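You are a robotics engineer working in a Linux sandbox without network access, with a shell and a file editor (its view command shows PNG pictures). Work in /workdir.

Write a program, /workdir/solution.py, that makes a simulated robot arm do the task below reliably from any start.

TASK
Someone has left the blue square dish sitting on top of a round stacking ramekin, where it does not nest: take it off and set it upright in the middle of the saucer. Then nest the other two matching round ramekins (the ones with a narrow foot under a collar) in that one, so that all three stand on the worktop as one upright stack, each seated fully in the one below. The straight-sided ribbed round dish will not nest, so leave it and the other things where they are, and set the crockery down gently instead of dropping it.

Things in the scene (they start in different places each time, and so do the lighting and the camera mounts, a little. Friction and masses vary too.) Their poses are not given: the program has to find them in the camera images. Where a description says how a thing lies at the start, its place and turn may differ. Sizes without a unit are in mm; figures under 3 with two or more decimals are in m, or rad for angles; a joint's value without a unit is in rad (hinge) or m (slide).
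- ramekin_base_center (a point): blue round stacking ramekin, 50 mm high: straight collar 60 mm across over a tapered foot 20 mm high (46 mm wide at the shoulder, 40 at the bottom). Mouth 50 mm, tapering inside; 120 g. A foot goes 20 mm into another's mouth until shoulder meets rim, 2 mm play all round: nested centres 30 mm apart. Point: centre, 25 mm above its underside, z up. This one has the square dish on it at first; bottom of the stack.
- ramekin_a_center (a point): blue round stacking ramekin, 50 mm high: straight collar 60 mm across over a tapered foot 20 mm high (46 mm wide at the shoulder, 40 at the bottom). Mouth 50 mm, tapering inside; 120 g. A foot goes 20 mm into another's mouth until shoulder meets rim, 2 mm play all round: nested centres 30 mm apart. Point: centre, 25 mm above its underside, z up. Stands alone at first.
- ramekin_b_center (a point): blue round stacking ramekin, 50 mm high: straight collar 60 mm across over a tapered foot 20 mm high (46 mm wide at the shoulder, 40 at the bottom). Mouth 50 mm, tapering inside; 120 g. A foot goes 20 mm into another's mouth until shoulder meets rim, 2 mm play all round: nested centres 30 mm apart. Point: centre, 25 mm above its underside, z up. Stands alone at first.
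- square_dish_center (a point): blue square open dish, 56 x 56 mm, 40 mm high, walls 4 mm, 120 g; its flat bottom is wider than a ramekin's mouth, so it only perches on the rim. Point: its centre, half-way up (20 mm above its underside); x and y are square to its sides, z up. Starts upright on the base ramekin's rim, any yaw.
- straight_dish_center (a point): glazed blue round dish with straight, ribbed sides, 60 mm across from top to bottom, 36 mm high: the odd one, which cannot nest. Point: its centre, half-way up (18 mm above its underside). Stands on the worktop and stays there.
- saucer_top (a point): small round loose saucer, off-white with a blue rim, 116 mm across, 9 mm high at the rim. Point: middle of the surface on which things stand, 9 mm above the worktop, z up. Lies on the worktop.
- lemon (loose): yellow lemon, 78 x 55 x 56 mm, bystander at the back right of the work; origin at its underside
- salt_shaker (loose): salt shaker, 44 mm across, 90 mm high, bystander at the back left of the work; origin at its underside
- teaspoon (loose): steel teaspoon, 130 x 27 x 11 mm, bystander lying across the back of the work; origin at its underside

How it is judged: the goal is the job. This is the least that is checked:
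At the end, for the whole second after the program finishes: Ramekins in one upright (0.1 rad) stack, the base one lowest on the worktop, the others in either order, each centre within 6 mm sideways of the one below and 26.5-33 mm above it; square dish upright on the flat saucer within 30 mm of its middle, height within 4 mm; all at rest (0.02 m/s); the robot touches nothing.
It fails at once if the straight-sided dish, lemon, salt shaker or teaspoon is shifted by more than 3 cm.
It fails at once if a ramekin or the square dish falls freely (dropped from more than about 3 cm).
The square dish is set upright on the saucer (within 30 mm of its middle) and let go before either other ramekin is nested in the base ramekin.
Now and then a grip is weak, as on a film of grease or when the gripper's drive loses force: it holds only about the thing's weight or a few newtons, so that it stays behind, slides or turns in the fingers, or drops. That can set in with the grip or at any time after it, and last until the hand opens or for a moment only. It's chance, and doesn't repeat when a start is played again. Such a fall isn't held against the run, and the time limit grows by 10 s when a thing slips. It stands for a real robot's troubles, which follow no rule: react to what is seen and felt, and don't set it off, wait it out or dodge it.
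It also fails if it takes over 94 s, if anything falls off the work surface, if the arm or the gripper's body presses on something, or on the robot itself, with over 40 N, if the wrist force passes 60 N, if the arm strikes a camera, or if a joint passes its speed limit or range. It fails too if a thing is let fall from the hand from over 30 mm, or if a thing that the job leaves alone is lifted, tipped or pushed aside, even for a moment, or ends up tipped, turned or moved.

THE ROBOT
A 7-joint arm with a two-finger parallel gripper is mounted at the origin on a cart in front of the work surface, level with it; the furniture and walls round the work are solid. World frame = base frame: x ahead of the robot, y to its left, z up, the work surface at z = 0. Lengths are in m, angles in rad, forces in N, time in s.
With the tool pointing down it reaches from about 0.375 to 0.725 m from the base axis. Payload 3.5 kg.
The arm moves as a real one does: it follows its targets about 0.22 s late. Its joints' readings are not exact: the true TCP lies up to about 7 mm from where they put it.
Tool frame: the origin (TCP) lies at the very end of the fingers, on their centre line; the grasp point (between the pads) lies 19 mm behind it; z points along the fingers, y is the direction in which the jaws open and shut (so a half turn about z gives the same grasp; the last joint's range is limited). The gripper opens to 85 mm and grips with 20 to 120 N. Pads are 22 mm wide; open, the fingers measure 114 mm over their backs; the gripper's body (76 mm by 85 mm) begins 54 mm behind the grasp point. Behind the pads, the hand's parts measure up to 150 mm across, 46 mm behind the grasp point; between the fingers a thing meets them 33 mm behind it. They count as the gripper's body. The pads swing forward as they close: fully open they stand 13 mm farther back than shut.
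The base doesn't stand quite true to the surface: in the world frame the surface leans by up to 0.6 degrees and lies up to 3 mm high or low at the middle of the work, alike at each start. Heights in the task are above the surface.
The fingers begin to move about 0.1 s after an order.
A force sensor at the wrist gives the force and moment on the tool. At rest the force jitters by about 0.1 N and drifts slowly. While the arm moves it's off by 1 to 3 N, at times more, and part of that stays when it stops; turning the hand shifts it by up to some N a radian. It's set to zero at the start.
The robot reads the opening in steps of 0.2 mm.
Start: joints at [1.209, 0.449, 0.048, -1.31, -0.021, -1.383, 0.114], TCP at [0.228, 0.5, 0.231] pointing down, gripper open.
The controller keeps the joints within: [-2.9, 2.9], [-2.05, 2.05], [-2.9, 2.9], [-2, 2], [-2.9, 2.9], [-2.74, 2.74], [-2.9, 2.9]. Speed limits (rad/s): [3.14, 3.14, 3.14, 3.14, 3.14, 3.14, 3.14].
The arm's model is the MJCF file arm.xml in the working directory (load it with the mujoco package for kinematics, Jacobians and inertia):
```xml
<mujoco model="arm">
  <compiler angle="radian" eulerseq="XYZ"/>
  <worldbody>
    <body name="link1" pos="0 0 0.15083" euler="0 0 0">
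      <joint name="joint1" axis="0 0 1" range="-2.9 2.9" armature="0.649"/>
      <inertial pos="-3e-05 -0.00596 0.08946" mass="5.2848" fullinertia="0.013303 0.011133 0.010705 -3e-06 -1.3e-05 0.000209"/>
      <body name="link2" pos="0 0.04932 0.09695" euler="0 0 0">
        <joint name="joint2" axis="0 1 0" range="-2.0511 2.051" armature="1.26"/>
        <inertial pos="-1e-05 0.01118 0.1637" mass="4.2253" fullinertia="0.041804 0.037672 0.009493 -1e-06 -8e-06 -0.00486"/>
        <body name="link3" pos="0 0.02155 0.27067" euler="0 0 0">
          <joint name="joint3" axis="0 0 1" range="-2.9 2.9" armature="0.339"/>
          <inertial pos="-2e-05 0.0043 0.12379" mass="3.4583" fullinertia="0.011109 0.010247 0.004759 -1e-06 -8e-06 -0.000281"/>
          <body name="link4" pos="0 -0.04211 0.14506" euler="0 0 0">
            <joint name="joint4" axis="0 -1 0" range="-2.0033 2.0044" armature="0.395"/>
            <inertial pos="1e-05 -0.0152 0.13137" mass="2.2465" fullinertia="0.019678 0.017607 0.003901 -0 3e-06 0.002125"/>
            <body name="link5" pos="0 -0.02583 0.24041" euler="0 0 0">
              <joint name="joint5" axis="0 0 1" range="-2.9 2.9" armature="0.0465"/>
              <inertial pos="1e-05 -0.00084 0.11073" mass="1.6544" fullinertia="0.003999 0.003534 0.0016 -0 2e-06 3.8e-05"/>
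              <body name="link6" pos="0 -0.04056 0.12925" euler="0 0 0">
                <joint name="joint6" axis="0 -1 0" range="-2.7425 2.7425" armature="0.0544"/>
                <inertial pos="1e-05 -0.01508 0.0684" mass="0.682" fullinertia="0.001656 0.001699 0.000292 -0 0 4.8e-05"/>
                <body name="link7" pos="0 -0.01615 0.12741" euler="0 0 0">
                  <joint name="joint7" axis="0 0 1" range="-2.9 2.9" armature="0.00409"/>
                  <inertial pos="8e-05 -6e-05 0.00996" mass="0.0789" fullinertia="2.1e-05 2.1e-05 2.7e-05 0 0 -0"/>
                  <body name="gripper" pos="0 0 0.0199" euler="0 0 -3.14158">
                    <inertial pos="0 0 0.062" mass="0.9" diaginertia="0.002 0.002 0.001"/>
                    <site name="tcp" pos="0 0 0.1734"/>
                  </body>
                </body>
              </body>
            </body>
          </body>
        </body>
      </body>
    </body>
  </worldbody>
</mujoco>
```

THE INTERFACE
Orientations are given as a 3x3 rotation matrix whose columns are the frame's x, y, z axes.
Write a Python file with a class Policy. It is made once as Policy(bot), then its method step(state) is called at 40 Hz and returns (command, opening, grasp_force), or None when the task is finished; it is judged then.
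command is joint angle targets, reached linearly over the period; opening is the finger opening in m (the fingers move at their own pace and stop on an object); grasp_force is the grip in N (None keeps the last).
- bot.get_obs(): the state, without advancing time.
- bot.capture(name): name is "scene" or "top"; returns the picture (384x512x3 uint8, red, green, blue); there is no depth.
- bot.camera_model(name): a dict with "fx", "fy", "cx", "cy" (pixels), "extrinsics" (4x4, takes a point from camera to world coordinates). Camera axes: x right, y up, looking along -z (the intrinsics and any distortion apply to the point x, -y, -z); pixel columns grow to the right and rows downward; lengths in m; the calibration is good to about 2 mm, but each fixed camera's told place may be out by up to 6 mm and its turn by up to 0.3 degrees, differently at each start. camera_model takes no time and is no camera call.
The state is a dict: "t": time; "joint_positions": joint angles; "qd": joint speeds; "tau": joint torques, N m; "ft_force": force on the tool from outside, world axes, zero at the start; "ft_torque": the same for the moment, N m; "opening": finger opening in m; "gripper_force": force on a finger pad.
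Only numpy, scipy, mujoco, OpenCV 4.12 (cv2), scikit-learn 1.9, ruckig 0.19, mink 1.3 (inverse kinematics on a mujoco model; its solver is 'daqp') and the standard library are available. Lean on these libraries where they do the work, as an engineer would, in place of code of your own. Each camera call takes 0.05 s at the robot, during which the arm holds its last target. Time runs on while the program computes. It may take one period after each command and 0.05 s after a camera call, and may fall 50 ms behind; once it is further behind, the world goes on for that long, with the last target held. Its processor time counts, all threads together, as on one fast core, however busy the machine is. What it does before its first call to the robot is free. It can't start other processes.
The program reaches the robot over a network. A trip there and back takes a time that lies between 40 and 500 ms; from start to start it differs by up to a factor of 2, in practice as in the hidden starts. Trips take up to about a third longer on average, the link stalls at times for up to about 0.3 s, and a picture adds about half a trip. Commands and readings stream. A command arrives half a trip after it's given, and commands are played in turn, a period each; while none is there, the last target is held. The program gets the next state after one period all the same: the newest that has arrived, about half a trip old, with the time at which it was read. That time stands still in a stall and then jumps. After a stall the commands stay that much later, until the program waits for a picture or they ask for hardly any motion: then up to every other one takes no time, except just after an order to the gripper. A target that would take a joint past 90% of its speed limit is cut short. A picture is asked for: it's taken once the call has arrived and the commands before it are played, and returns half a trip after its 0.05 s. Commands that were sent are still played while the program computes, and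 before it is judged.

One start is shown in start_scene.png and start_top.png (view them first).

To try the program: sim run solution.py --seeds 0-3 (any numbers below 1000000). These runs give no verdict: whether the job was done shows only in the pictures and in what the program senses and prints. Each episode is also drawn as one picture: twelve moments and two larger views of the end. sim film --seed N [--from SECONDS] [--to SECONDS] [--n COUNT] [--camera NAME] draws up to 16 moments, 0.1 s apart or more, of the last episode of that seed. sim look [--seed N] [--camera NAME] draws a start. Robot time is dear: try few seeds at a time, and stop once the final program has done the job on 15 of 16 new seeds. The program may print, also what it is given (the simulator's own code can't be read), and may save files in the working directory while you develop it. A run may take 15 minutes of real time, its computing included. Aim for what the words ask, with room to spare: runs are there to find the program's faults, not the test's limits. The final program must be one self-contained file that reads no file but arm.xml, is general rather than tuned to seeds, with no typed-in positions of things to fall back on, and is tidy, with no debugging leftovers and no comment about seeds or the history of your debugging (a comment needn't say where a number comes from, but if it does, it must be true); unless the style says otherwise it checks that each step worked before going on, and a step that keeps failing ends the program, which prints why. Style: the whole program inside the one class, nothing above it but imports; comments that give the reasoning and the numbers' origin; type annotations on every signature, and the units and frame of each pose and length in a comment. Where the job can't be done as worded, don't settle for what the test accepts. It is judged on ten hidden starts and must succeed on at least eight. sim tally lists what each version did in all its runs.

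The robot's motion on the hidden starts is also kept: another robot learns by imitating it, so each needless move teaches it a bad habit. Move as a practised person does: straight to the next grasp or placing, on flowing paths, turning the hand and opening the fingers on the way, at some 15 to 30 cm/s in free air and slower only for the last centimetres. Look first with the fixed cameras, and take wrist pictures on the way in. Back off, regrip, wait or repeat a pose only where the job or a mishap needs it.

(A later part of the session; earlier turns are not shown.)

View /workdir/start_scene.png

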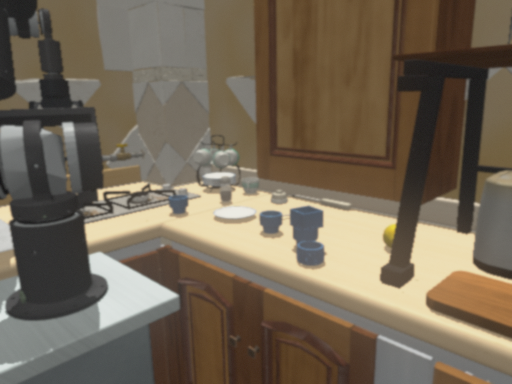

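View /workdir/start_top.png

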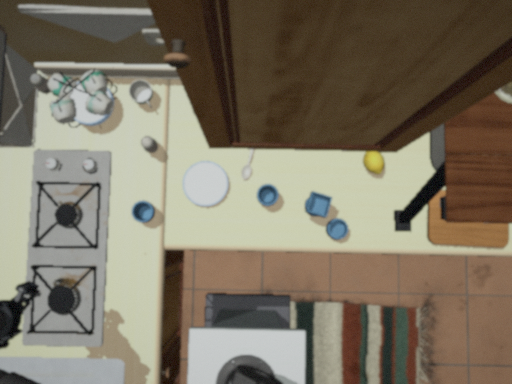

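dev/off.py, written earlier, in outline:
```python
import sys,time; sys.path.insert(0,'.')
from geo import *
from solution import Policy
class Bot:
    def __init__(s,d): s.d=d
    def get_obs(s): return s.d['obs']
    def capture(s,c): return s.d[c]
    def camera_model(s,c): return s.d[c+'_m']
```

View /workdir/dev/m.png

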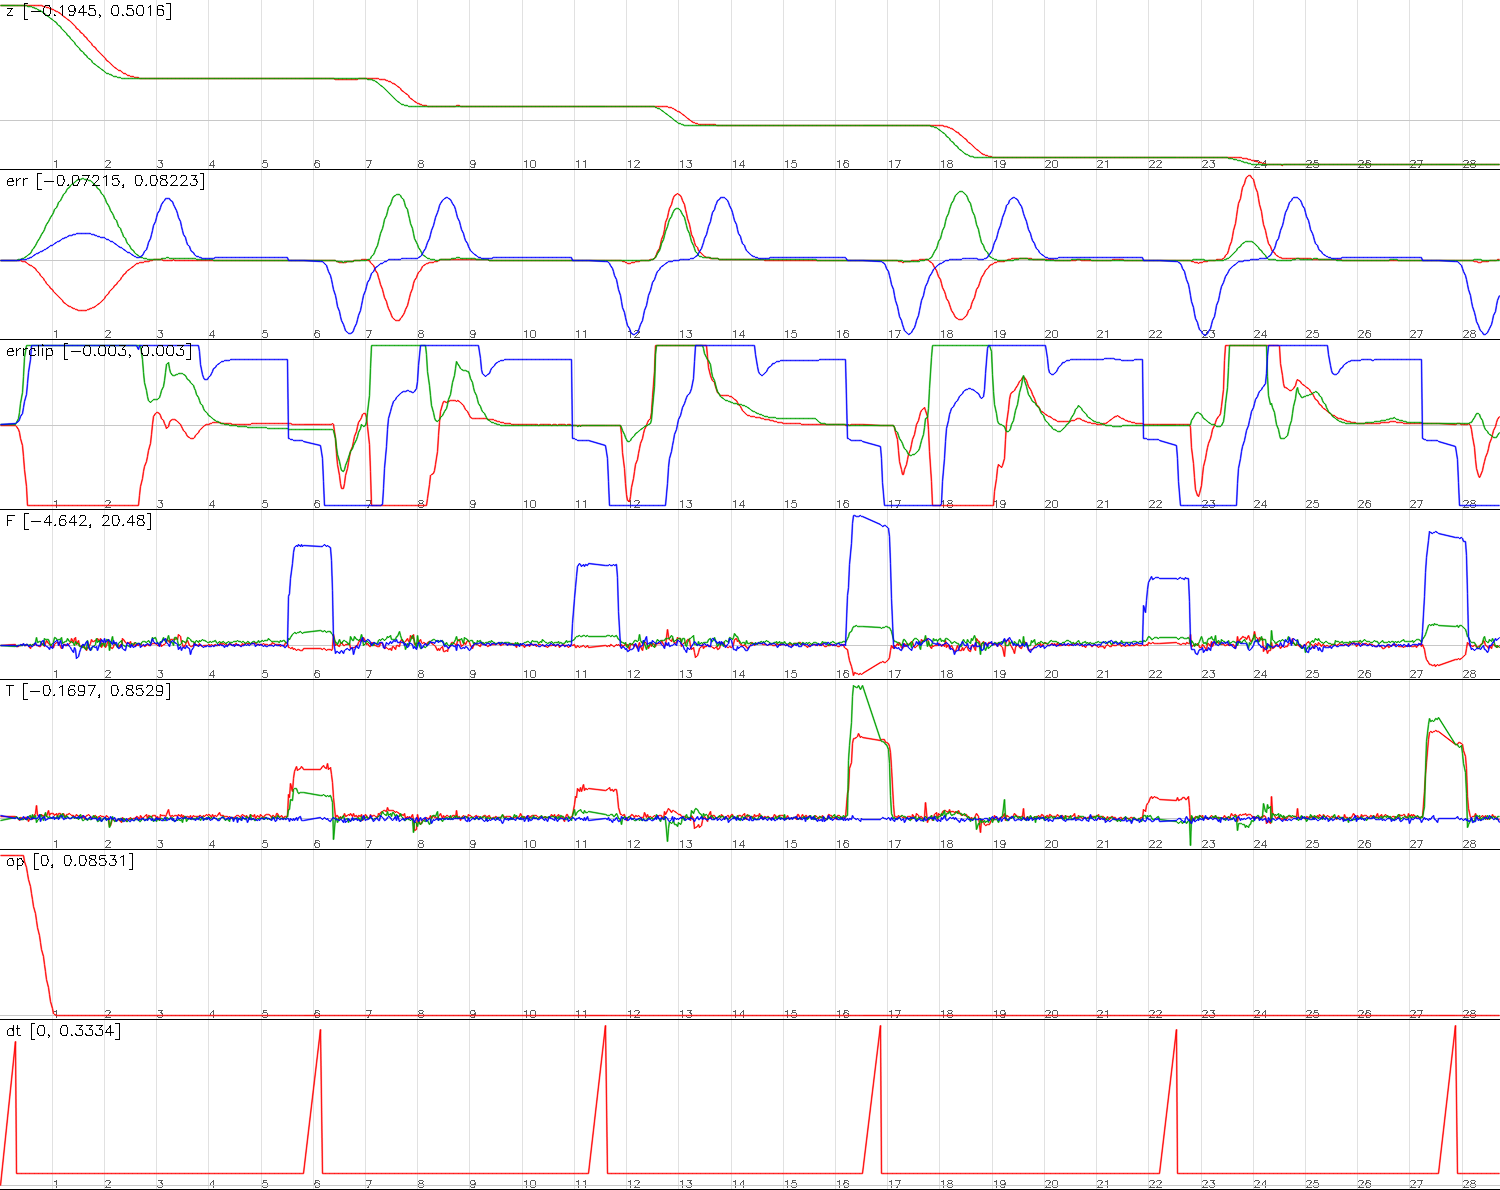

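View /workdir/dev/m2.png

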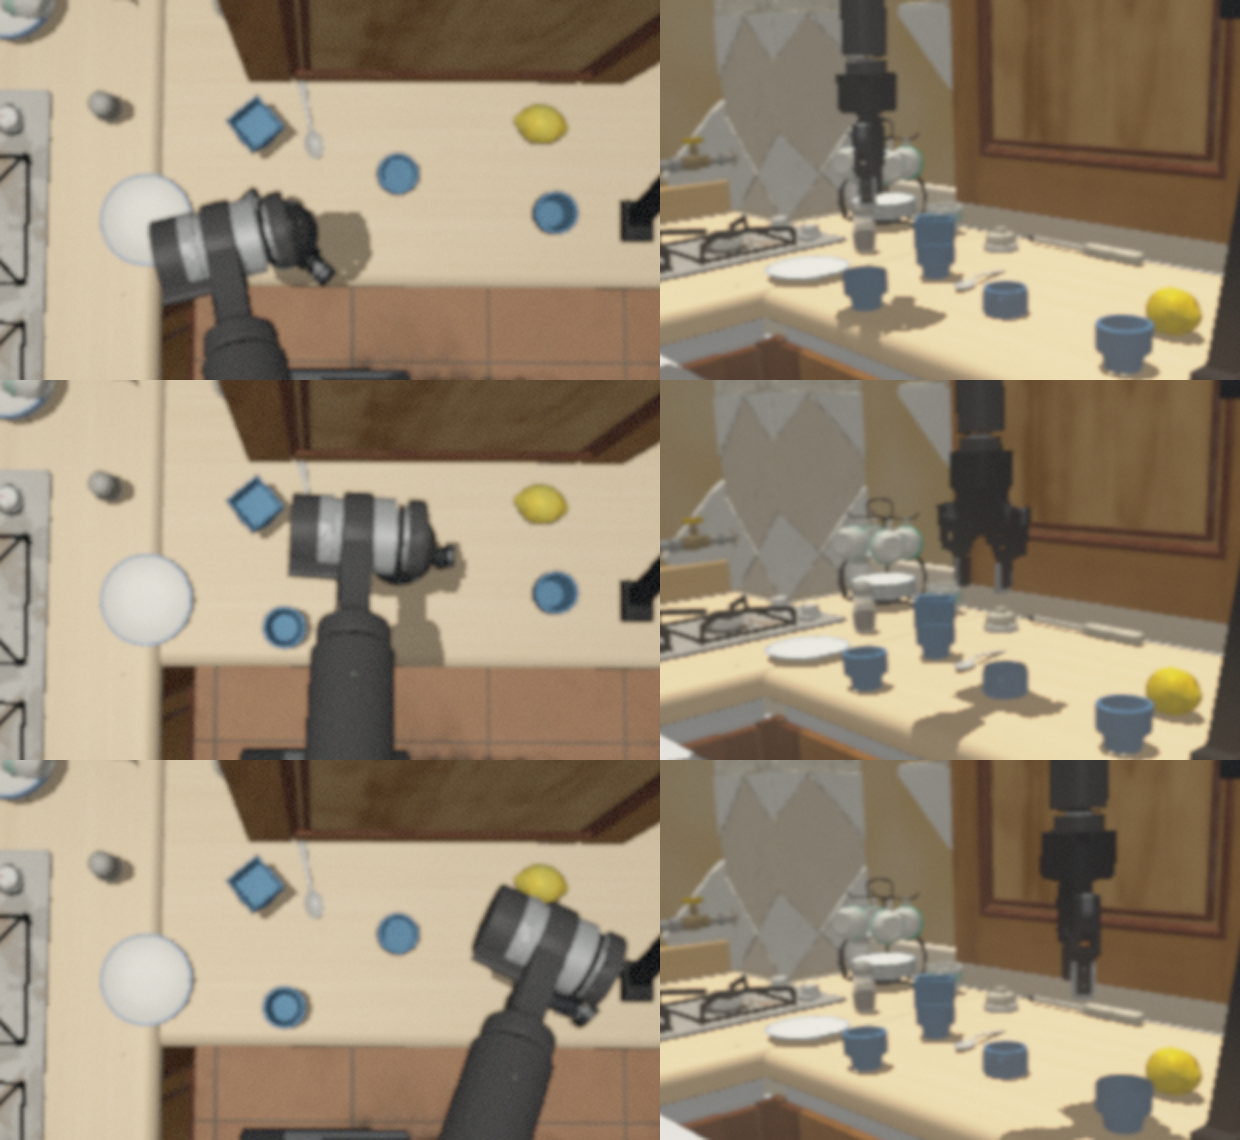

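```bash
cd /workdir; wc -l solution.py; cat > dev/t7.py <<'E'
from off import *
for d in caps()[:3]:
    p=Policy(Bot(d))
    try: p._survey()
    except Exception as e: print(e)
    print(p.saucer_score,[t.pos for t in p.things])
E
python dev/t7.py
```

```text
882 solution.py
the saucer is not in sight
(np.float32(0.0035266913), np.float32(0.003411908)) [array([ 0.40162028, -0.2692044 , -0.00083432]), array([ 0.40162028, -0.2692044 ,  0.04916568]), array([ 4.88765230e-01, -2.31575248e-02, -3.82474864e-04]), array([0.48667864, 0.32547197, 0.00070562]), array([ 0.48685919, -0.13691904, -0.00072065])]
the saucer is not in sight
(np.float32(0.0062640174), np.float32(0.0038384125)) [array([ 5.84149393e-01,  1.02237131e-01, -3.26352769e-04]), array([0.58414939, 0.10223713, 0.04967365]), array([4.19390648e-01, 6.29438780e-02, 1.27270667e-04]), array([ 0.4677273 , -0.30671369, -0.00118797]), array([ 0.52165561, -0.09242959, -0.0007044 ])]
the saucer is not in sight
(np.float32(0.0037175776), np.float32(0.0032823868)) [array([4.90907478e-01, 1.18513003e-01, 4.92855818e-05]), array([0.49090748, 0.118513  , 0.05004929]), array([0.41431652, 0.30048613, 0.00087107]), array([ 0.4214435 , -0.29187574, -0.00097989]), array([ 4.79659838e-01, -3.88788601e-02, -3.99435767e-04])]
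```

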